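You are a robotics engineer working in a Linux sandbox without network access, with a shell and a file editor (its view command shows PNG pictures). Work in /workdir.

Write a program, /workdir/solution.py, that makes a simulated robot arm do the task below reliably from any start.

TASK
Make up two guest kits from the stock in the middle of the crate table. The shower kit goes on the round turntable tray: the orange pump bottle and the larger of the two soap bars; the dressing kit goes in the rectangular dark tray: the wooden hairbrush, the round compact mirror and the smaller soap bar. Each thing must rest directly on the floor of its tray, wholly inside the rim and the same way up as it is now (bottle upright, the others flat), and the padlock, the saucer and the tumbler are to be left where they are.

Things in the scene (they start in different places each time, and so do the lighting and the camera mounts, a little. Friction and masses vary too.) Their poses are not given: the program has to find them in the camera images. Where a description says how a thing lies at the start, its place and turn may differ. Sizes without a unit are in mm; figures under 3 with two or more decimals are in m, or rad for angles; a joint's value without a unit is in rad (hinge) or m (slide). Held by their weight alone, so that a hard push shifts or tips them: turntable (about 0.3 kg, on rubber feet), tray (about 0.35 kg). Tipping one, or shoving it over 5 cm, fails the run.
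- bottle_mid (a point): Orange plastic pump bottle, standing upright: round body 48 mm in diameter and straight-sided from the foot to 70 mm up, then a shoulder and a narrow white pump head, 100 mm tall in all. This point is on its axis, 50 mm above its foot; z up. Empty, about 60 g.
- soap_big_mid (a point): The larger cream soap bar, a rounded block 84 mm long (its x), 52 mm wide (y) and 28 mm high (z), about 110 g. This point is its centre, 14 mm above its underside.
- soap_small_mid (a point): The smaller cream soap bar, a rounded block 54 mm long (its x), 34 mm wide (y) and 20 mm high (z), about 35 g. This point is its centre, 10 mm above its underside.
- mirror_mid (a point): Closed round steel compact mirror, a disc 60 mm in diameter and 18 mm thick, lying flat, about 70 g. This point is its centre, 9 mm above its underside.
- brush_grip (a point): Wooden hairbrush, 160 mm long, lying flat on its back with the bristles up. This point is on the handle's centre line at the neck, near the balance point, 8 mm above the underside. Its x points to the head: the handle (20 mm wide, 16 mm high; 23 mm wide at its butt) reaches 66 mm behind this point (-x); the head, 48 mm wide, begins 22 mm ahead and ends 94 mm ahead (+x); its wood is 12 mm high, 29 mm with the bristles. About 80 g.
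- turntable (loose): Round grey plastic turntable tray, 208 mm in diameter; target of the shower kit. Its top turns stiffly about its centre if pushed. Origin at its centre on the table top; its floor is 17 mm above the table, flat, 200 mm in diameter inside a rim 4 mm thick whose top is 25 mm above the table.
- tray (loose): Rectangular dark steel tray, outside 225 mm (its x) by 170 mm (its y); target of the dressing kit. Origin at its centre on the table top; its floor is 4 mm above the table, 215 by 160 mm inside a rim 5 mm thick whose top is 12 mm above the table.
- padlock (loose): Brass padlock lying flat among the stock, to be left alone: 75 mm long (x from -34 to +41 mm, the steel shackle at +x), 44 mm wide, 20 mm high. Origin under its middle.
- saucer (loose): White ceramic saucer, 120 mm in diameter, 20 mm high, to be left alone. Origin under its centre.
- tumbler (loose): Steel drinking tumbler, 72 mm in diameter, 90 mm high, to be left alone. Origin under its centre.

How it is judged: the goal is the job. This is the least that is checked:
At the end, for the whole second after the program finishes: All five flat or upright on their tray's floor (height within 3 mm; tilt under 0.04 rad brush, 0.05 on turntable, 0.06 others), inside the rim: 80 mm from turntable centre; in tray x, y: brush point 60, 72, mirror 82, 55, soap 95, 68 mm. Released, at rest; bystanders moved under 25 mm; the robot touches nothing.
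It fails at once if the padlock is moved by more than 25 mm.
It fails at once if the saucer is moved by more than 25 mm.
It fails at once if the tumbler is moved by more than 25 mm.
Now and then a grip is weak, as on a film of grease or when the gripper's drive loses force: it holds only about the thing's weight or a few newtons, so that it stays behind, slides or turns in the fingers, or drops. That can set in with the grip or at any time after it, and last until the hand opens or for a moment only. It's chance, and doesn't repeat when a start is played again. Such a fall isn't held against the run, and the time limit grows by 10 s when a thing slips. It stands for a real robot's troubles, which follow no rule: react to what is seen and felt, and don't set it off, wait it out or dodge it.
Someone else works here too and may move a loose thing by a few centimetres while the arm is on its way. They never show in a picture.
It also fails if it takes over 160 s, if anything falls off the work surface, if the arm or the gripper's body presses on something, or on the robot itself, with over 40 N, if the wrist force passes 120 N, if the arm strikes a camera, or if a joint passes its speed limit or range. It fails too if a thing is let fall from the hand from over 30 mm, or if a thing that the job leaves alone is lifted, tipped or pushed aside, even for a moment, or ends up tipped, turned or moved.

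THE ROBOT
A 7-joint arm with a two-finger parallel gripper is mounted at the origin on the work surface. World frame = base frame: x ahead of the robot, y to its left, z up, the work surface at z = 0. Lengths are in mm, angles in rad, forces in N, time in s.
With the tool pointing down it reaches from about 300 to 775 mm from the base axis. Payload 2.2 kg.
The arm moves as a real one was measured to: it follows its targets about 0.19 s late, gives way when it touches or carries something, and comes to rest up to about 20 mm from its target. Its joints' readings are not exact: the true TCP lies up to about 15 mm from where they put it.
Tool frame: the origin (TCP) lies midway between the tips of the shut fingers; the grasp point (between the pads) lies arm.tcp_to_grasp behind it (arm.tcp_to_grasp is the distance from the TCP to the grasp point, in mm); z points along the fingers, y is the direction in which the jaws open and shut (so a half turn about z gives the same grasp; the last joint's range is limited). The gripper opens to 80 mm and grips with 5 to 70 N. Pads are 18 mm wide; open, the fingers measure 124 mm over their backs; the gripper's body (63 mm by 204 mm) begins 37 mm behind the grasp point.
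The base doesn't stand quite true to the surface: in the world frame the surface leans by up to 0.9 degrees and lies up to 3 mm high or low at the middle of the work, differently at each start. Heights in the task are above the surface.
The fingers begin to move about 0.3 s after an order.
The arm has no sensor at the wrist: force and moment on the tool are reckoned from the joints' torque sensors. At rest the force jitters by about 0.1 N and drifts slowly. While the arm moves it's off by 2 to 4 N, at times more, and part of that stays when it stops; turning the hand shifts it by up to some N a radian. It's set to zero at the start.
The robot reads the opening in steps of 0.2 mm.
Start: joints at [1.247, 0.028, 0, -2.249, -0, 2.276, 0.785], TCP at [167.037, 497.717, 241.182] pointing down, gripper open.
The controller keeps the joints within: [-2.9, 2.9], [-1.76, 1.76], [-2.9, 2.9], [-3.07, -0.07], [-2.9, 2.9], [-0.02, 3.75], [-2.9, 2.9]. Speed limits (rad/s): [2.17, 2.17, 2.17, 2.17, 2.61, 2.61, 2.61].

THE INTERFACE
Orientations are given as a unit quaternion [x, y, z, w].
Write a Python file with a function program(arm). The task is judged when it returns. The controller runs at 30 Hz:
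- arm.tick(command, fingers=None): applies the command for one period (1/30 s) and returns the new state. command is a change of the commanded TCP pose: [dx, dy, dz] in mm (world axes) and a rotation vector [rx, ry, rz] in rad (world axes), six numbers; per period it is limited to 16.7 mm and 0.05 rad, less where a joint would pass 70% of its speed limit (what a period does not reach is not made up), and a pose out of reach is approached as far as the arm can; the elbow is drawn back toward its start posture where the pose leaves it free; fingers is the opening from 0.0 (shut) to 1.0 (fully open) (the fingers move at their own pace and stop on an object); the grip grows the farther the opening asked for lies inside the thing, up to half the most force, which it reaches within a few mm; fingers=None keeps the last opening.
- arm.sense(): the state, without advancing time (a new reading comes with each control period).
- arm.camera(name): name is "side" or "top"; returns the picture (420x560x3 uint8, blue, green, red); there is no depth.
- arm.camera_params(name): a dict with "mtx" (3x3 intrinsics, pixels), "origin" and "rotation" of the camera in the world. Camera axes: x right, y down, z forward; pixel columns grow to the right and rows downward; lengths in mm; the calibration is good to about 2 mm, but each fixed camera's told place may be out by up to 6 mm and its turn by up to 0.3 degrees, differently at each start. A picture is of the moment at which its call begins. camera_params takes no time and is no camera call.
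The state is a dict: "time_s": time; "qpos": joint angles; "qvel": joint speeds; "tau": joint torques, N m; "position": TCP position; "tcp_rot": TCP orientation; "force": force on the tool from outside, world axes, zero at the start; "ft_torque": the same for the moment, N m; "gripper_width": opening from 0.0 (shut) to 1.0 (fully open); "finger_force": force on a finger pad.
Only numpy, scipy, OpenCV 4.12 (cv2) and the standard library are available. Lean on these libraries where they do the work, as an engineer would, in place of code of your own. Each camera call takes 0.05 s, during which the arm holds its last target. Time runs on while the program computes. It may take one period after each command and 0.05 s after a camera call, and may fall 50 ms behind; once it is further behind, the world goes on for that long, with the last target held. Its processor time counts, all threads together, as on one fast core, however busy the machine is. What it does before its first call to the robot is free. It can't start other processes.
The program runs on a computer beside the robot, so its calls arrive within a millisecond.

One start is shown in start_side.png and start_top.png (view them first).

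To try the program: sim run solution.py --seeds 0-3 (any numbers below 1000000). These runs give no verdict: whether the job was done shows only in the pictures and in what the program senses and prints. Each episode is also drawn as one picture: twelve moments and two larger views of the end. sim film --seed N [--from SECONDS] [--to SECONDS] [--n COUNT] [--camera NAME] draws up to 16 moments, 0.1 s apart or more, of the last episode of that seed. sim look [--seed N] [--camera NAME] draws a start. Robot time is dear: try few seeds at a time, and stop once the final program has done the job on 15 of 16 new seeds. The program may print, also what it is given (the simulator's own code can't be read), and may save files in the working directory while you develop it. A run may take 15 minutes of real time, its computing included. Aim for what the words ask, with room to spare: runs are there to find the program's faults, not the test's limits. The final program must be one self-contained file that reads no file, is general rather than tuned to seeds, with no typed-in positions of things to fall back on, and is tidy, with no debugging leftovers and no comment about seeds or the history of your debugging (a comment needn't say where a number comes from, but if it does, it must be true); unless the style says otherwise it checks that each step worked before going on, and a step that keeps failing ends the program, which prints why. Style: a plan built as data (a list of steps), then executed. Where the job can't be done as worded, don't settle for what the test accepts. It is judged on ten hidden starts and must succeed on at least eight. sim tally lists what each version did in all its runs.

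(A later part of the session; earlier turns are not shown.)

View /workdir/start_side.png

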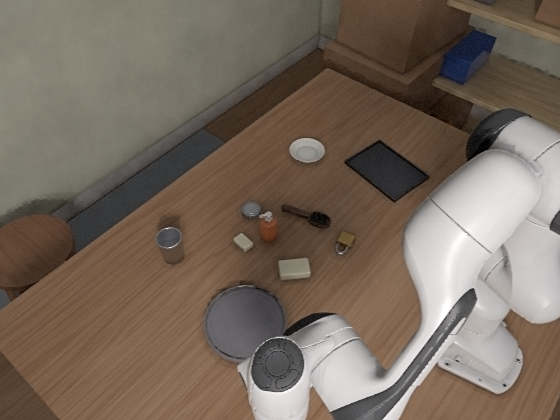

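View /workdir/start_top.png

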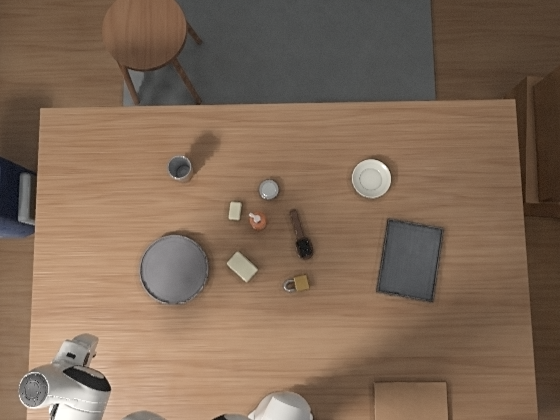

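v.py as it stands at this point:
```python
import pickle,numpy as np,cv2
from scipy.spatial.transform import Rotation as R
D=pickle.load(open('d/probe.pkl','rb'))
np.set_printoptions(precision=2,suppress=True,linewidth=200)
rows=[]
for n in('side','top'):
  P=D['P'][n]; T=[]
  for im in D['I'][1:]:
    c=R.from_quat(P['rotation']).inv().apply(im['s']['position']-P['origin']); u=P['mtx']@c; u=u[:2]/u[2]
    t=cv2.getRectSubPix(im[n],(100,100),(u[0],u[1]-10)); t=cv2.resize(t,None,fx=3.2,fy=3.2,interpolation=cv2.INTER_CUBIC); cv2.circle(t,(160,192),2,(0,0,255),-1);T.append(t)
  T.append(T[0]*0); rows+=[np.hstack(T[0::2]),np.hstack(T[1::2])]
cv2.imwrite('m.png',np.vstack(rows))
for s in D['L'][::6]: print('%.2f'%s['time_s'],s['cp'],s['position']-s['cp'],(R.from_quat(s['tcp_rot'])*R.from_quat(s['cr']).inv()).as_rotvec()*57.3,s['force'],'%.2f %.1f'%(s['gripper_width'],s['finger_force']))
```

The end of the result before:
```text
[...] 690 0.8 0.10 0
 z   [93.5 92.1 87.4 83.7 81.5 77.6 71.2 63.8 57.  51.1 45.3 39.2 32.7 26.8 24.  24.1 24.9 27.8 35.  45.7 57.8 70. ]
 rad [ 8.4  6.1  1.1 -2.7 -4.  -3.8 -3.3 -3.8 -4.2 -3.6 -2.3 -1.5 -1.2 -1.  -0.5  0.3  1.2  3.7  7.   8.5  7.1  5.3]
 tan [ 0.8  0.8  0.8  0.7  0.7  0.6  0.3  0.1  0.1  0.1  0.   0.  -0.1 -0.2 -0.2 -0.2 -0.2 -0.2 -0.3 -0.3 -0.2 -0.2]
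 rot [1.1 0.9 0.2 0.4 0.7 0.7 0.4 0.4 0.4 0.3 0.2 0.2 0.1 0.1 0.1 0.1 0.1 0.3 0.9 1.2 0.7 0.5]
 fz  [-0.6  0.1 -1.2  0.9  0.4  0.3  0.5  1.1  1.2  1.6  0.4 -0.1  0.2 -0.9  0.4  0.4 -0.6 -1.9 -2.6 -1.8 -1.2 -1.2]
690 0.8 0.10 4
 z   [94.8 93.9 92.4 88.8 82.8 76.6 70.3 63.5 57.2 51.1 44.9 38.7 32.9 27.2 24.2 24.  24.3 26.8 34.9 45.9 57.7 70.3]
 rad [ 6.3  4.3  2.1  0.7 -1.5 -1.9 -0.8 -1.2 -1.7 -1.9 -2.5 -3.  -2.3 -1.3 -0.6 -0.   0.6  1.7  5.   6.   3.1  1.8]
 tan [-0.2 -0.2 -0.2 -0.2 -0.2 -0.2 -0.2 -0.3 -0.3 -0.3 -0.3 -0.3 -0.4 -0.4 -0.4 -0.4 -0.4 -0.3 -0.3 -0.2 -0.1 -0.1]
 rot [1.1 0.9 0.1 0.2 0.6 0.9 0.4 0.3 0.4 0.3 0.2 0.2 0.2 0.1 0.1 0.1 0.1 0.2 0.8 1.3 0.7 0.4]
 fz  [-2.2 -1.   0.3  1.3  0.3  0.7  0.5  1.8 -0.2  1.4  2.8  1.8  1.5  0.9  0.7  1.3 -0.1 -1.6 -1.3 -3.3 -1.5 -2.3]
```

```bash
cd /workdir; cat > solution.py <<'E'
"""Make up two guest kits: find the stock in the top camera, and move each thing to its tray.

A plan (a list of steps) is built from what the cameras show and then executed. Every step checks
its own result; when one fails the arm backs off, looks again and a new plan is built.

Positions are in table coordinates: x and y as the top camera sees them, z above the table top.
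A hand pose is (x, y, z, yaw) of the TCP, fingers down, the jaws moving at right angles to yaw.
Lengths are in mm, angles in rad.
"""
from collections import Counter, namedtuple
from dataclasses import dataclass

import cv2
import numpy as np
from scipy import ndimage, optimize
from scipy.spatial.transform import Rotation

# ---------------------------------------------------------------- the job

KITS = {"bottle": "turntable", "soap_big": "turntable",
        "brush": "tray", "soap_small": "tray", "mirror": "tray"}
BYSTANDERS = ("padlock", "saucer", "tumbler")
FLOOR = {"turntable": 17.0, "tray": 4.0}
RIM = {"turntable": 4.0, "tray": 5.0}

# Where the middle of each thing goes in its tray's frame, and the hand's yaw there.
SLOTS = {"bottle": (-53, 0, 0), "soap_big": (30, 0, 0),
         "brush": (0, 39, 0), "mirror": (-40, -31, np.pi / 2), "soap_small": (48, -33, np.pi / 2)}
# The ways a tray's slots may be arranged: (turn, sign of y).
LAYOUTS = {"turntable": [(turn, 1) for turn in np.arange(24) * np.pi / 12],
           "tray": [(turn, sign) for turn in (0, np.pi) for sign in (1, -1)]}

# The ways to hold each thing: shift along its x, yaw relative to it, width, TCP above its underside.
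Hold = namedtuple("Hold", "shift yaw width height")
HOLDS = {"bottle": [Hold(0, yaw, 48, 59) for yaw in np.arange(12) * np.pi / 12],
         "mirror": [Hold(0, yaw, 60, 0) for yaw in np.arange(12) * np.pi / 12],
         "soap_big": [Hold(shift, 0, 52, 0) for shift in (0, -8, 8, -16, 16)],
         "soap_small": [Hold(shift, 0, 34, 0) for shift in (0, -8, 8)] + [Hold(0, np.pi / 2, 54, 0)],
         "brush": [Hold(shift, 0, 20, 0) for shift in (2, -8, -18)]}

MAX_FAILURES = 4                       # per step and thing
RATE = 30
FULL_OPEN = 80.0
LOOK_POSE = (305.0, 0.0, 200.0, 0.0)   # the arm hides nothing from the top camera here
TRAVEL_Z = 140.0                       # the fingertips pass over everything


class StepFailed(Exception):
    """A step did not have the result it should."""


# ---------------------------------------------------------------- shapes

def turned(points, angle):
    """Planar points turned about the origin; the angle broadcasts against them."""
    points = np.asarray(points, float)
    c, s = np.cos(angle), np.sin(angle)
    return np.stack([c * points[..., 0] - s * points[..., 1], s * points[..., 0] + c * points[..., 1]], -1)


def wrapped(angle):
    return (angle + np.pi) % (2 * np.pi) - np.pi


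def box_distance(points, half_x, half_y, radius=0.0):
    """Signed distance of planar points from a rounded rectangle about the origin."""
    dx, dy = np.abs(points[..., 0]) - half_x + radius, np.abs(points[..., 1]) - half_y + radius
    return np.hypot(np.maximum(dx, 0), np.maximum(dy, 0)) + np.minimum(np.maximum(dx, dy), 0) - radius


class Shape:
    """A footprint of rounded rectangles (centre x, half x, half y, corner radius), and a height."""

    def __init__(self, parts, height, period, edge_height=None):
        self.parts, self.height = parts, height
        self.period = period                         # the turn that leaves it looking the same; 0 if round
        self.edge_height = edge_height or height     # the top of the wall that makes its silhouette
        ends = min(p[0] - p[1] for p in parts), max(p[0] + p[1] for p in parts)
        self.middle = sum(ends) / 2
        self.reach = max(np.hypot(abs(p[0]) + p[1], p[2]) for p in parts)
        grid = self.grid(1.0)
        contours, _ = cv2.findContours(np.uint8(self.distance(grid) <= 0), cv2.RETR_EXTERNAL, cv2.CHAIN_APPROX_NONE)
        rough = grid[contours[0][::4, 0, 1], contours[0][::4, 0, 0]]
        slope = np.stack([self.distance(rough + d) - self.distance(rough - d) for d in np.eye(2)], -1)
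        self.normals = slope / np.linalg.norm(slope, axis=1, keepdims=True)
        self.outline = rough - self.distance(rough)[:, None] * self.normals
        grid = self.grid(5.0 if self.reach < 70 else 8.0)
        self.inside = grid[self.distance(grid) < -3]

    def grid(self, step):
        ticks = np.arange(-int((self.reach + 15) / step), int((self.reach + 15) / step) + 1) * step
        return np.stack(np.meshgrid(ticks, ticks, indexing="ij"), -1)

    def distance(self, points):
        return np.min([box_distance(points - (x, 0), *size) for x, *size in self.parts], axis=0)


SHAPES = {"turntable": Shape([(0, 104, 104, 104)], 25, 0),
          "tray": Shape([(0, 112.5, 85, 2)], 12, np.pi),
          "saucer": Shape([(0, 60, 60, 60)], 20, 0),
          "tumbler": Shape([(0, 36, 36, 36)], 90, 0),
          "padlock": Shape([(-14, 20, 22, 2), (20, 21, 18, 17)], 20, 2 * np.pi),
          "bottle": Shape([(0, 24, 24, 24)], 100, 0, edge_height=70),
          "soap_big": Shape([(0, 42, 26, 6)], 28, np.pi),
          "soap_small": Shape([(0, 27, 17, 5)], 20, np.pi),
          "mirror": Shape([(0, 30, 30, 30)], 18, 0),
          "brush": Shape([(-20, 46, 10.5, 8), (58, 36, 24, 22)], 29, 2 * np.pi, edge_height=14)}


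@dataclass
class Thing:
    """A thing at a place; z is the height of its underside."""
    name: str
    xy: np.ndarray
    yaw: float
    z: float = 0.0

    @property
    def shape(self):
        return SHAPES[self.name]

    def to_table(self, points):
        return self.xy + turned(points, self.yaw)

    def distance(self, points):
        return self.shape.distance(turned(points - self.xy, -self.yaw))

    def obstacle(self):
        """Points (x, y, top) that stand for the thing; for a tray, its rim."""
        shape = self.shape
        inner = shape.outline - RIM[self.name] * shape.normals if self.name in RIM else shape.inside[::2]
        points = self.to_table(np.vstack([shape.outline, inner]))
        return np.column_stack([points, np.full(len(points), self.z + shape.height)])

    def room_in(self, tray):
        """The least gap to the inside of the tray's rim; negative unless wholly inside."""
        return -tray.distance(self.to_table(self.shape.outline)).max() - RIM[tray.name]


# ---------------------------------------------------------------- hand-eye calibration

class Calibration:
    """Kalman estimate of where the hand really is, in table coordinates.

    The state holds the offsets of joints 1-6, the shift and turn of the base as the top camera sees
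    it, and the table's height and lean. It is updated from sightings of the round cap on top of the
    wrist and from fingertip touches on the table.
    """
    LINKS = [(0, 333, 0), (0, 0, -1), (0, 316, 1), (82.5, 0, 1), (-82.5, 384, -1), (0, 0, 1), (88, 0, 1)]
    TOOL_LENGTH = 219.2
    SAG = 1e-4                          # rad per N m of joint torque
    CAP_CENTRE, CAP_TILT, CAP_RADIUS = (88.8, 70.5, 0.0), -0.21, 34.1     # in the frame of link 6
    PRIOR = np.array([0.004] * 6 + [3.5] * 3 + [0.0025] * 3 + [2.0, 0.008, 0.008])

    def __init__(self, eye):
        self.eye = np.asarray(eye, float)
        self.state = np.zeros(len(self.PRIOR))
        self.covariance = np.diag(self.PRIOR ** 2)

    def frames(self, reading, state):
        """The frames of links 6 and 7, by the modified Denavit-Hartenberg table."""
        joints = reading["qpos"] - self.SAG * reading["tau"] + np.append(state[:6], 0)
        frame, frames = np.eye(4), []
        for (a, d, twist), angle in zip(self.LINKS, joints):
            c, s, flat = np.cos(angle), np.sin(angle), 1 - abs(twist)
            frame = frame @ np.array([[c, -s, 0, a], [s * flat, c * flat, -twist, -twist * d],
                                      [s * twist, c * twist, flat, flat * d], [0, 0, 0, 1]])
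            frames.append(frame)
        return frames[5:]

    def surface(self, xy, state=None):
        """The table's height in the top camera's world."""
        state = self.state if state is None else state
        x, y = xy[..., 0], xy[..., 1]
        return (state[12] + state[13] * (x - 500) + state[14] * y
                + state[8] + state[9] * (y - self.eye[1]) - state[10] * (x - self.eye[0]))

    def to_world(self, points, state):
        return points + state[6:9] + np.cross(state[9:12], points - self.eye)

    def hand(self, reading, state=None):
        """The TCP's position in table coordinates, and the hand's orientation."""
        state = self.state if state is None else state
        frame = self.frames(reading, state)[1]
        tip = self.to_world(frame[:3, 3] + self.TOOL_LENGTH * frame[:3, 2], state)
        tip[2] -= self.surface(tip, state)
        return tip, Rotation.from_matrix(frame[:3, :3]) * Rotation.from_euler("z", -np.pi / 4)

    def cap(self, reading, state):
        """Points round the edge of the wrist's cap in the top camera's world."""
        around = np.linspace(0, 2 * np.pi, 48, endpoint=False)
        ring = self.CAP_RADIUS * np.column_stack([np.cos(around), 0 * around, np.sin(around)])
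        ring = Rotation.from_euler("z", self.CAP_TILT).apply(ring) + self.CAP_CENTRE
        frame = self.frames(reading, state)[0]
        return self.to_world(frame[:3, 3] + ring @ frame[:3, :3].T, state)

    def update(self, predict, measured, sigma):
        """Fold in one measurement, unless it is too far off to be believed."""
        expected = predict(self.state)
        steps = self.PRIOR * 0.01
        slope = np.column_stack([predict(self.state + step) - expected for step in np.diag(steps)]) / steps
        surprise = measured - expected
        weight = np.linalg.inv(slope @ self.covariance @ slope.T + sigma ** 2 * np.eye(len(surprise)))
        if surprise @ weight @ surprise > 25:
            return False
        gain = self.covariance @ slope.T @ weight
        self.state = self.state + gain @ surprise
        self.covariance = self.covariance - gain @ slope @ self.covariance
        return True

    def see_cap(self, camera, picture, reading):
        """Find the dark cap on the white wrist near where it is expected, and update."""
        grey = cv2.cvtColor(picture, cv2.COLOR_BGR2GRAY).astype(np.float32)
        ring = camera.pixels(self.cap(reading, self.state))
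        outward = ring - ring.mean(0)
        outward /= np.linalg.norm(outward, axis=1, keepdims=True)

        def contrast(shifts):
            edge = ring + shifts[:, None]
            return np.clip(sample(grey, edge + 0.8 * outward) - sample(grey, edge - 0.8 * outward), -30, 70).mean(1)

        shift = best_shift(contrast, 10)
        if contrast(shift[None])[0] < 20:
            return False
        return self.update(lambda state: camera.pixels(self.cap(reading, state)).mean(0), ring.mean(0) + shift, 0.3)

    def touch(self, reading, height):
        """Update from fingertips that rest on a surface of known height."""
        return self.update(lambda state: self.hand(reading, state)[0][2:], np.array([height]), 0.8)


# ---------------------------------------------------------------- vision

def sample(image, pixels):
    return ndimage.map_coordinates(image, [pixels[..., 1], pixels[..., 0]], order=1, mode="nearest")


def ramp(value, zero, one):
    return np.clip((value - zero) / (one - zero), 0, 1)


def best_shift(score, reach):
    """The pixel shift, within reach, with the highest score."""
    shift = np.zeros(2)
    for span, step in ((reach, 1.0), (1.0, 0.1)):
        shifts = shift + np.mgrid[-span:span + 0.01:step, -span:span + 0.01:step].reshape(2, -1).T
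        shift = shifts[score(shifts).argmax()]
    return shift


class Camera:
    def __init__(self, params, calibration):
        self.matrix = np.asarray(params["mtx"]) @ Rotation.from_quat(params["rotation"]).as_matrix().T
        self.origin = np.asarray(params["origin"], float)
        self.calibration = calibration
        self.shift = np.zeros(2)

    def pixels(self, world):
        rays = (world - self.origin) @ self.matrix.T
        return rays[..., :2] / rays[..., 2:] + self.shift

    def project(self, xy, height):
        return self.pixels(np.concatenate([xy, (self.calibration.surface(xy) + height)[..., None]], -1))

    def silhouette(self, thing):
        """Pixels on the thing's silhouette, and unit vectors pointing out of it."""
        edge, normals = thing.to_table(thing.shape.outline), turned(thing.shape.normals, thing.yaw)
        far_side = np.sum(normals * (edge - self.origin[:2]), axis=1) > 0
        height = thing.z + thing.shape.edge_height * np.where(far_side, 0.9, 0.2)
        pixels = self.project(edge, height)
        outward = self.project(edge + normals, height) - pixels
        return pixels, outward / np.linalg.norm(outward, axis=1, keepdims=True)


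CELL = 3.0     # the things are searched for on a map of the table with cells of this size
MAP = np.stack(np.meshgrid(np.arange(240, 900, CELL), np.arange(-600, 600, CELL), indexing="ij"), -1)


class View:
    """One picture, as log brightness and two log colour ratios, which shadows hardly change."""

    def __init__(self, camera, picture):
        self.camera = camera
        blue, green, red = np.log(picture.astype(np.float32) + 6).transpose(2, 0, 1)
        self.light, self.red, self.yellow = (blue + green + red) / 3, red - green, green - blue
        spots = camera.project(MAP[::6, ::6], 0)
        red, yellow = sample(self.red, spots), sample(self.yellow, spots)
        coloured = (red > 0.12) & (yellow > 0.12)
        if not coloured.any():
            raise StepFailed("the table is not in the picture")
        self.wood_colour = np.median(red[coloured]), np.median(yellow[coloured])
        self.wood = ramp(np.hypot(self.red - self.wood_colour[0], self.yellow - self.wood_colour[1]), 0.09, 0.05)

    def edge_strength(self, thing):
        """How sharply the colour changes across the thing's silhouette."""
        pixels, outward = self.camera.silhouette(thing)
        pairs = np.stack([pixels + outward, pixels - outward])
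        steps = [weight * np.subtract(*sample(channel, pairs))
                 for weight, channel in ((0.15, self.light), (1.0, self.red), (1.0, self.yellow))]
        return np.mean(np.tanh(np.linalg.norm(steps, axis=0) / 0.3))

    def refined(self, thing):
        """The thing, shifted and turned onto the edges in the picture."""
        def moved(change):
            turn = change[2] / thing.shape.reach if thing.shape.period else 0.0
            return Thing(thing.name, thing.xy + change[:2], thing.yaw + turn, thing.z)

        size = 3 if thing.shape.period else 2
        options = {"initial_simplex": np.vstack([np.full(size, -1.0), 2 * np.eye(size)]), "xatol": 0.2, "fatol": 1.0}
        return moved(optimize.minimize(lambda change: -self.edge_strength(moved(change)), np.zeros(size),
                                       method="Nelder-Mead", options=options).x)

    def bare_share(self, thing):
        """The share of the thing's place that shows bare table; whatever hides it counts as not bare."""
        inside = thing.shape.inside
        if thing.name == "brush":           # only its bristles differ from the table in colour
            inside = inside[box_distance(inside - (58, 0), 28, 17, 15) < 0]
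        return sample(self.wood, self.camera.project(thing.to_table(inside), thing.z + thing.shape.edge_height / 2)).mean()

    def align_to(self, things):
        """Shift this view's camera so that things located by the other one fall on their images."""
        pixels, outward = (np.vstack(part) for part in zip(*map(self.camera.silhouette, things)))

        def contrast(shifts):
            edge = pixels + shifts[:, None]
            return (sample(self.wood, edge + 1.5 * outward) - sample(self.wood, edge - 1.5 * outward)).mean(1)

        self.camera.shift = self.camera.shift + best_shift(contrast, 8)

    def nozzle_yaw(self, bottle):
        """The direction in which the bottle's white nozzle points."""
        yaws = np.arange(36) * np.pi / 18
        rays = bottle.xy + turned([(14, 0), (18, 0), (22, 0)], yaws[:, None])
        pixels = self.camera.project(rays, bottle.z + 97)
        return yaws[(0.2 * sample(self.light, pixels) - sample(self.red, pixels)).mean(1).argmax()]


def matched_filters(shape):
    """For each turn of the shape, a filter giving its mean inside less the mean just outside."""
    filters = []
    for yaw in np.arange(0, shape.period, np.pi / 18) if shape.period else [0.0]:
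        distance = shape.distance(turned(shape.grid(CELL), -yaw))
        inner, outer = (distance < 0) & (distance > -25), (distance > 2) & (distance < 12)
        filters.append((yaw, np.float32(inner / inner.sum() - outer / outer.sum())))
    return filters


FILTERS = {name: matched_filters(shape) for name, shape in SHAPES.items()}
MIN_MATCH = 0.25


def match(view, name, evidence, trays=()):
    """The best place for a thing on a map of the evidence for it, and how good a match that is."""
    allowed = (MAP[..., 0] > 345) & (MAP[..., 0] < 850) & (np.abs(MAP[..., 1]) < 520)
    best = (-1.0, None, None)
    for yaw, kernel in FILTERS[name]:
        response = cv2.filter2D(np.float32(evidence), -1, kernel, borderType=cv2.BORDER_CONSTANT)
        _, score, _, (column, row) = cv2.minMaxLoc(response, np.uint8(allowed))
        if score > best[0]:
            best = (score, MAP[row, column], yaw)
    score, seen, yaw = best
    z = max([FLOOR[tray.name] for tray in trays if tray.distance(seen) < 0], default=0.0)
    eye = view.camera.origin
    xy = seen + (eye[:2] - seen) * (z + SHAPES[name].edge_height / 2) / eye[2]
    return view.refined(Thing(name, xy, yaw, z)), score


def find_things(view, skip=None):
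    """Locate everything (but a thing in the hand) in a view from the top camera."""
    pixels = np.float32(view.camera.project(MAP, 0))
    light, red, yellow = (cv2.remap(channel, pixels, None, cv2.INTER_LINEAR, borderMode=cv2.BORDER_REPLICATE)
                          for channel in (view.light, view.red, view.yellow))
    grey = ramp(red + yellow, sum(view.wood_colour) - 0.08, 0.15)
    scene = {}

    def locate(name, evidence):
        if name == skip:
            return
        scene[name], score = match(view, name, evidence, [scene[tray] for tray in FLOOR if tray in scene])
        if score < MIN_MATCH:
            raise StepFailed(f"the {name} is not to be seen")

    def away_from(*names, by=6):
        return np.all([scene[name].distance(MAP) > by for name in names if name in scene], axis=0)

    locate("turntable", grey * ramp(light, 4.1, 4.5))
    locate("tray", grey * away_from("turntable"))
    in_tray = ~away_from("tray", by=0)
    on_table = away_from("tray", "turntable")
    tray_light = np.median(light[in_tray])
    locate("saucer", grey * on_table * ramp(light, 4.6, 4.9))
    locate("tumbler", grey * on_table * away_from("saucer"))
    locate("padlock", on_table * (ramp(yellow - red, 0.08, 0.16) * ramp(yellow, 0.28, 0.36)
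                                  + 0.6 * grey * away_from("saucer", "tumbler") * ramp(yellow - red, 0.06, 0.03)))
    free = away_from(*BYSTANDERS)
    locate("bottle", free * ramp(red, view.wood_colour[0] + 0.04, view.wood_colour[0] + 0.1) * ramp(light, 4.1, 4.4))
    cream = free * ramp(yellow - red, 0.03, 0.07) * ramp(red, 0.15, 0.09) * ramp(light, 4.5, 4.8)
    locate("soap_big", cream)
    locate("soap_small", cream * (away_from("soap_big") if skip != "soap_big" else 1))
    free &= away_from("bottle", "soap_big", "soap_small", by=3)
    locate("mirror", free * grey * away_from("turntable") * ramp(light, tray_light + 0.1, tray_light + 0.3))
    darker = cv2.morphologyEx(cv2.GaussianBlur(light, (0, 0), 1), cv2.MORPH_BLACKHAT, np.ones((21, 21), np.uint8))
    browner = red - np.median(red[in_tray])
    on_grey = np.maximum(ramp(browner, 0.03, 0.1), ramp(tray_light - light, 0.1, 0.4))
    inside_rims = np.any([scene[tray].distance(MAP) < -7 for tray in FLOOR], axis=0)
    free &= away_from("bottle", "soap_big", "soap_small", "mirror", by=3)
    locate("brush", free * np.where(inside_rims, on_grey, on_table * ramp(darker, 0.1, 0.5)))
    if "bottle" in scene:
        scene["bottle"].yaw = view.nozzle_yaw(scene["bottle"])
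    return scene
E
cat > tv.py <<'E'
import solution as S,numpy as np,cv2,glob,pickle,time,sys
cv2.setNumThreads(1)
P=pickle.load(open('d/probe.pkl','rb'))['P']['top']
sc={}
m0=S.match
def m(v,n,e,t=()):
    r=m0(v,n,e,t); sc.setdefault(n,[]).append(r[1]); return r
S.match=m
def draw(I,cam,scene,z=3):
    J=cv2.resize(I,None,fx=z,fy=z,interpolation=cv2.INTER_CUBIC)
    for i,t in enumerate(scene.values()):
        p,_=cam.silhouette(t); col=[(0,255,0),(255,0,0),(0,0,255),(255,255,0),(255,0,255)][i%5]
        for q in p[::2]: cv2.circle(J,tuple(np.int32((q+.5)*z)),1,col,-1)
        if t.name=='bottle': cv2.line(J,*[tuple(np.int32((cam.project(t.to_table(np.array([x,0.])),t.z+97)+.5)*z)) for x in (0,24)],(255,0,0),1)
    return J
if __name__=='__main__':
  T=[];SC={}
  for f in sorted(glob.glob('looks/*')):
    I=cv2.imread(f); cam=S.Camera(P,S.Calibration(P['origin'])); t=time.time()
    try: scene=S.find_things(S.View(cam,I))
    except S.StepFailed as e: print(f,e); scene={}
    SC[f]=scene; dt=time.time()-t
    T.append(draw(I,cam,scene,2)[230:660,170:970])
  print(dt); pickle.dump(SC,open('d/scenes.pkl','wb'))
  for n,v in sc.items(): print(n,np.round(np.percentile(v,[0,10,50,100]),2),np.argmin(v))
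  T+=[T[0]*0]*(-len(T)%12)
  for k in range(len(T)//12): cv2.imwrite('m%d.png'%k,np.vstack([np.hstack(T[k*12+i:k*12+i+3]) for i in (0,3,6,9)]))
E
python3 tv.py
```

View /workdir/m0.png

```text
0.7027621269226074
turntable [0.82 0.85 0.9  0.95] 39
tray [0.75 0.77 0.83 0.88] 11
saucer [0.93 0.96 0.98 1.  ] 37
tumbler [0.76 0.82 0.87 0.93] 23
padlock [0.41 0.51 0.6  0.66] 37
bottle [0.35 0.36 0.43 0.67] 30
soap_big [0.86 0.9  0.94 0.99] 4
soap_small [0.72 0.81 0.9  0.99] 32
mirror [0.44 0.92 0.96 0.98] 23
brush [0.62 0.64 0.7  0.82] 31
```

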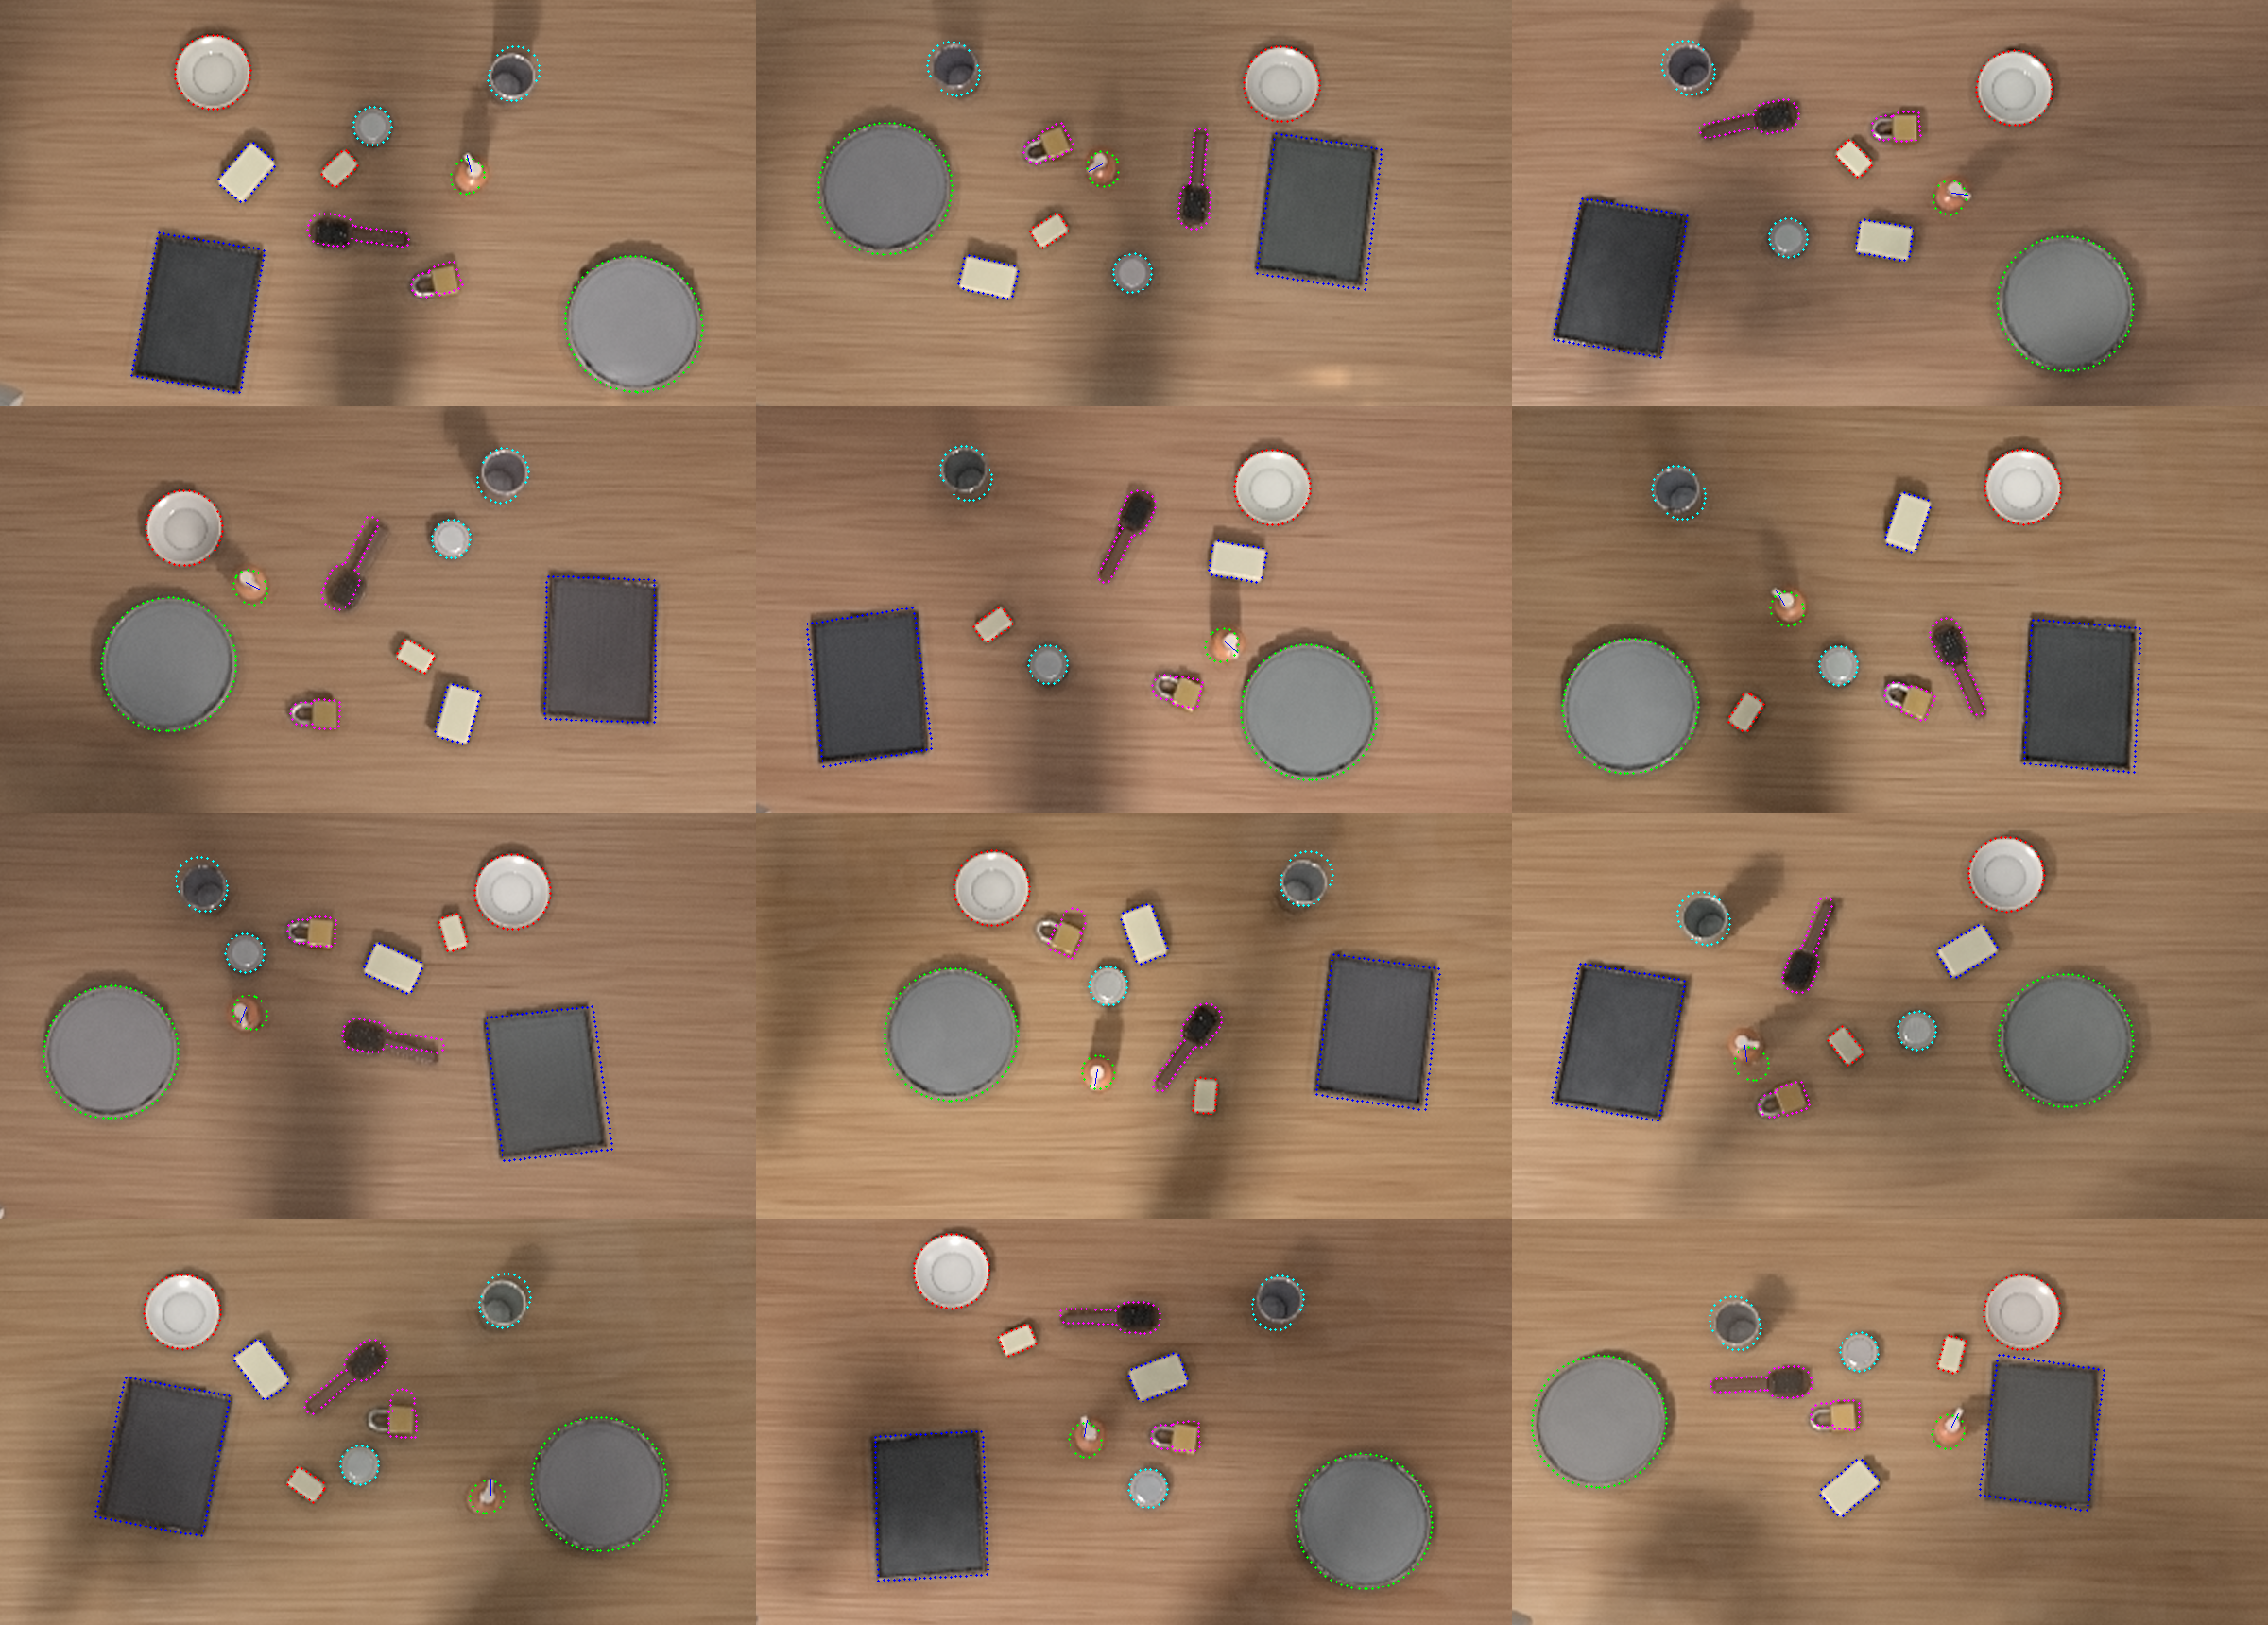

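```bash
cd /workdir; cat > ed.py <<'E'
s=open('solution.py').read()
s=s[:s.index('class Camera:')]+'''class Camera:
    def __init__(self, params, calibration):
        self.matrix = np.asarray(params["mtx"]) @ Rotation.from_quat(params["rotation"]).as_matrix().T
        self.origin = np.asarray(params["origin"], float)
        self.calibration = calibration
        self.shift = np.zeros(2)

    def pixels(self, world):
        rays = (world - self.origin) @ self.matrix.T
        return rays[..., :2] / rays[..., 2:] + self.shift

    def project(self, xy, height):
        return self.pixels(np.concatenate([xy, (self.calibration.surface(xy) + height)[..., None]], -1))

    def behind(self, xy, height):
        """The spots on the table that points above it hide from this camera."""
        return xy + (xy - self.origin[:2]) * np.asarray(height / (self.origin[2] - height))[..., None]

    def silhouette(self, thing):
        """The outline of the patch of table that the thing hides, and its outward normals."""
        edge, normals = thing.to_table(thing.shape.outline), turned(thing.shape.normals, thing.yaw)
        far_side = np.sum(normals * (edge - self.origin[:2]), axis=1) > 0
        return self.behind(edge, thing.z + thing.shape.edge_height * np.where(far_side, 1.0, 0.1)), normals


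class View:
    """One picture, as log brightness and two log colour ratios, which shadows hardly change."""

    def __init__(self, camera, picture):
        self.camera = camera
        blue, green, red = np.log(picture.astype(np.float32) + 6).transpose(2, 0, 1)
        self.light, self.red, self.yellow = (blue + green + red) / 3, red - green, green - blue
        spots = camera.project(MAP[::6, ::6], 0)
        red, yellow = sample(self.red, spots), sample(self.yellow, spots)
        coloured = (red > 0.12) & (yellow > 0.12)
        if not coloured.any():
            raise StepFailed("the table is not in the picture")
        self.wood_red, self.wood_yellow = np.median(red[coloured]), np.median(yellow[coloured])
        self.wood = ramp(np.hypot(self.red - self.wood_red, self.yellow - self.wood_yellow), 0.09, 0.05)

    def bare_share(self, thing):
        """The share of the thing's place that shows bare table; whatever hides it counts as not bare."""
        inside = thing.shape.inside
        if thing.name == "brush":           # only its bristles differ from the table in colour
            inside = inside[box_distance(inside - (58, 0), 28, 17, 15) < 0]
        pixels = self.camera.project(thing.to_table(inside), thing.z + thing.shape.edge_height / 2)
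        return sample(self.wood, pixels).mean()

    def align_to(self, things):
        """Shift this view's camera so that things located by the other one fall on their images."""
        edge, normals = (np.vstack(part) for part in zip(*map(self.camera.silhouette, things)))
        outer, inner = self.camera.project(edge + 5 * normals, 0), self.camera.project(edge - 5 * normals, 0)

        def contrast(shifts):
            return (sample(self.wood, outer + shifts[:, None]) - sample(self.wood, inner + shifts[:, None])).mean(1)

        self.camera.shift = self.camera.shift + best_shift(contrast, 8)

    def nozzle_yaw(self, bottle):
        """The direction in which the bottle's white nozzle points."""
        yaws = np.arange(36) * np.pi / 18
        rays = bottle.xy + turned([(14, 0), (18, 0), (22, 0)], yaws[:, None])
        pixels = self.camera.project(rays, bottle.z + 97)
        return yaws[(0.2 * sample(self.light, pixels) - sample(self.red, pixels)).mean(1).argmax()]


def matched_filters(shape):
    """For each turn of the shape, a filter giving its mean inside less the mean just outside."""
    filters = []
    for yaw in np.arange(0, shape.period, np.pi / 15) if shape.period else [0.0]:
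        distance = shape.distance(turned(shape.grid(CELL), -yaw))
        inner, outer = (distance < 0) & (distance > -25), (distance > 2) & (distance < 12)
        filters.append((yaw, np.float32(inner / inner.sum() - outer / outer.sum())))
    return filters


# Things are searched for on a map of the table, as the top camera sees it.
CELL = 3.0
MAP = np.stack(np.meshgrid(np.arange(230, 900, CELL), np.arange(-600, 600, CELL), indexing="ij"), -1)
SEARCHED = np.uint8((MAP[..., 0] > 345) & (MAP[..., 0] < 850) & (np.abs(MAP[..., 1]) < 520))
FILTERS = {name: matched_filters(shape) for name, shape in SHAPES.items()}
MIN_MATCH = 0.3


def cells(xy):
    """Column and row on the map."""
    return ((xy - MAP[0, 0]) / CELL)[..., ::-1]


def match(camera, name, evidence, trays):
    """The best place for a thing on a map of the evidence for it, and how good a match that is."""
    shape, evidence = SHAPES[name], np.float32(evidence)
    peaks = [(cv2.minMaxLoc(cv2.filter2D(evidence, -1, kernel, borderType=cv2.BORDER_CONSTANT), SEARCHED), yaw)
             for yaw, kernel in FILTERS[name]]
    (_, score, _, (column, row)), yaw = max(peaks, key=lambda peak: peak[0][1])
    seen = MAP[row, column]
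    z = max([FLOOR[tray.name] for tray in trays if tray.distance(seen) < 0], default=0.0)
    xy = seen + (camera.origin[:2] - seen) * (z + shape.edge_height / 2) / camera.origin[2]

    def moved(change):
        return Thing(name, xy + change[:2], yaw + (change[2] / shape.reach if shape.period else 0), z)

    def misfit(change):
        edge, normals = camera.silhouette(moved(change))
        across = sample(evidence, cells(edge + np.array([-6, -2, 2, 6])[:, None, None] * normals))
        return across[2:].mean() - across[:2].mean()

    size = 3 if shape.period else 2
    options = {"initial_simplex": np.vstack([np.full(size, -1.0), 2 * np.eye(size)]), "xatol": 0.25, "fatol": 1.0}
    return moved(optimize.minimize(misfit, np.zeros(size), method="Nelder-Mead", options=options).x), score


def find_things(view, skip=None):
    """Locate everything (but a thing in the hand) in a view from the top camera."""
    pixels = np.float32(view.camera.project(MAP, 0))
    light, red, yellow = (cv2.remap(channel, pixels, None, cv2.INTER_LINEAR, borderMode=cv2.BORDER_REPLICATE)
                          for channel in (view.light, view.red, view.yellow))
    scene = {}

    def locate(name, evidence):
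        if name != skip:
            scene[name], score = match(view.camera, name, evidence, [scene[tray] for tray in FLOOR if tray in scene])
            if score < MIN_MATCH:
                raise StepFailed(f"the {name} is not to be seen")

    def covered(*names, by=5):
        mask = np.zeros(light.shape, np.uint8)
        for name in set(names) & set(scene):
            edge, normals = view.camera.silhouette(scene[name])
            cv2.fillPoly(mask, [np.int32(np.round(cells(edge + by * normals)))], 1)
        return mask > 0

    def disc(diameter):
        return cv2.getStructuringElement(cv2.MORPH_ELLIPSE, (int(diameter / CELL) | 1,) * 2)

    grey = ramp(red + yellow, view.wood_red + view.wood_yellow - 0.06, 0.15)
    locate("turntable", grey * ramp(light, 4.0, 4.4))
    locate("tray", grey * ~covered("turntable"))
    on_table, in_trays = ~covered(*FLOOR), covered(*FLOOR, by=-7)
    tray_light, tray_red = (np.median(channel[covered("tray", by=0)]) for channel in (light, red))
    locate("saucer", grey * on_table * ramp(light, 4.6, 4.9))
    locate("tumbler", grey * on_table * ~covered("saucer"))

    free = ~covered("saucer", "tumbler", by=2)
    orange = np.float32(ramp(red, view.wood_red + 0.03, view.wood_red + 0.09) * ramp(light, 4.2, 4.5) * free)
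    orange = cv2.morphologyEx(orange, cv2.MORPH_OPEN, disc(6))
    pump = cv2.dilate(orange, disc(36)) * ramp(red, view.wood_red - 0.02, view.wood_red - 0.08) * on_table * free
    locate("bottle", cv2.morphologyEx(np.float32(np.maximum(orange, pump)), cv2.MORPH_CLOSE, disc(21)))

    free &= ~covered("bottle", by=2)
    cream = ramp(yellow - red, 0.03, 0.07) * ramp(red, 0.17, 0.09) * ramp(light, 4.5, 4.8)
    locate("soap_big", cream * free)
    free &= ~covered("soap_big", by=2)
    locate("soap_small", cream * free)
    free &= ~covered("soap_small", by=2)
    brighter = np.where(on_table, ramp(light, 4.0, 4.3), ramp(light, tray_light + 0.1, tray_light + 0.4))
    locate("mirror", grey * brighter * free * ~covered("turntable"))

    free &= ~covered("mirror", by=2)
    darker = cv2.morphologyEx(cv2.GaussianBlur(light, (0, 0), 1), cv2.MORPH_BLACKHAT, np.ones((21, 21), np.uint8))
    on_wood = ramp(darker, 0.1, 0.5) * ramp(yellow, view.wood_yellow + 0.05, view.wood_yellow - 0.04) * on_table
    on_grey = np.maximum(ramp(red - tray_red, 0.03, 0.1), ramp(tray_light - light, 0.1, 0.4))
    locate("brush", np.where(in_trays, on_grey, on_wood) * free)

    free &= ~covered("brush", by=2)
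    brass = np.float32(ramp(yellow - red, 0.08, 0.16) * ramp(yellow, 0.28, 0.36))
    steel = ramp(yellow, view.wood_yellow - 0.02, view.wood_yellow - 0.08) * cv2.dilate(brass, disc(90))
    locate("padlock", cv2.morphologyEx(np.float32((brass + steel) * free * on_table), cv2.MORPH_CLOSE, disc(21)))

    if "bottle" in scene:
        scene["bottle"].yaw = view.nozzle_yaw(scene["bottle"])
    return scene
'''
open('solution.py','w').write(s)
E
python3 ed.py; sed -i 's/def m(v,n,e,t=())/def m(v,n,e,t)/; s/p,_=cam.silhouette(t);/p=cam.project(cam.silhouette(t)[0],0);/' tv.py; python3 tv.py
```

View /workdir/m0.png

```text
0.5384032726287842
turntable [0.78 0.81 0.88 0.93] 39
tray [0.72 0.74 0.79 0.86] 39
saucer [0.91 0.96 0.97 0.99] 37
tumbler [0.77 0.79 0.85 0.9 ] 31
bottle [0.47 0.5  0.58 0.76] 27
soap_big [0.84 0.89 0.93 0.98] 32
soap_small [0.72 0.81 0.89 0.97] 32
mirror [0.39 0.89 0.93 0.97] 23
brush [0.48 0.57 0.62 0.73] 31
padlock [0.61 0.77 0.83 0.89] 29
```

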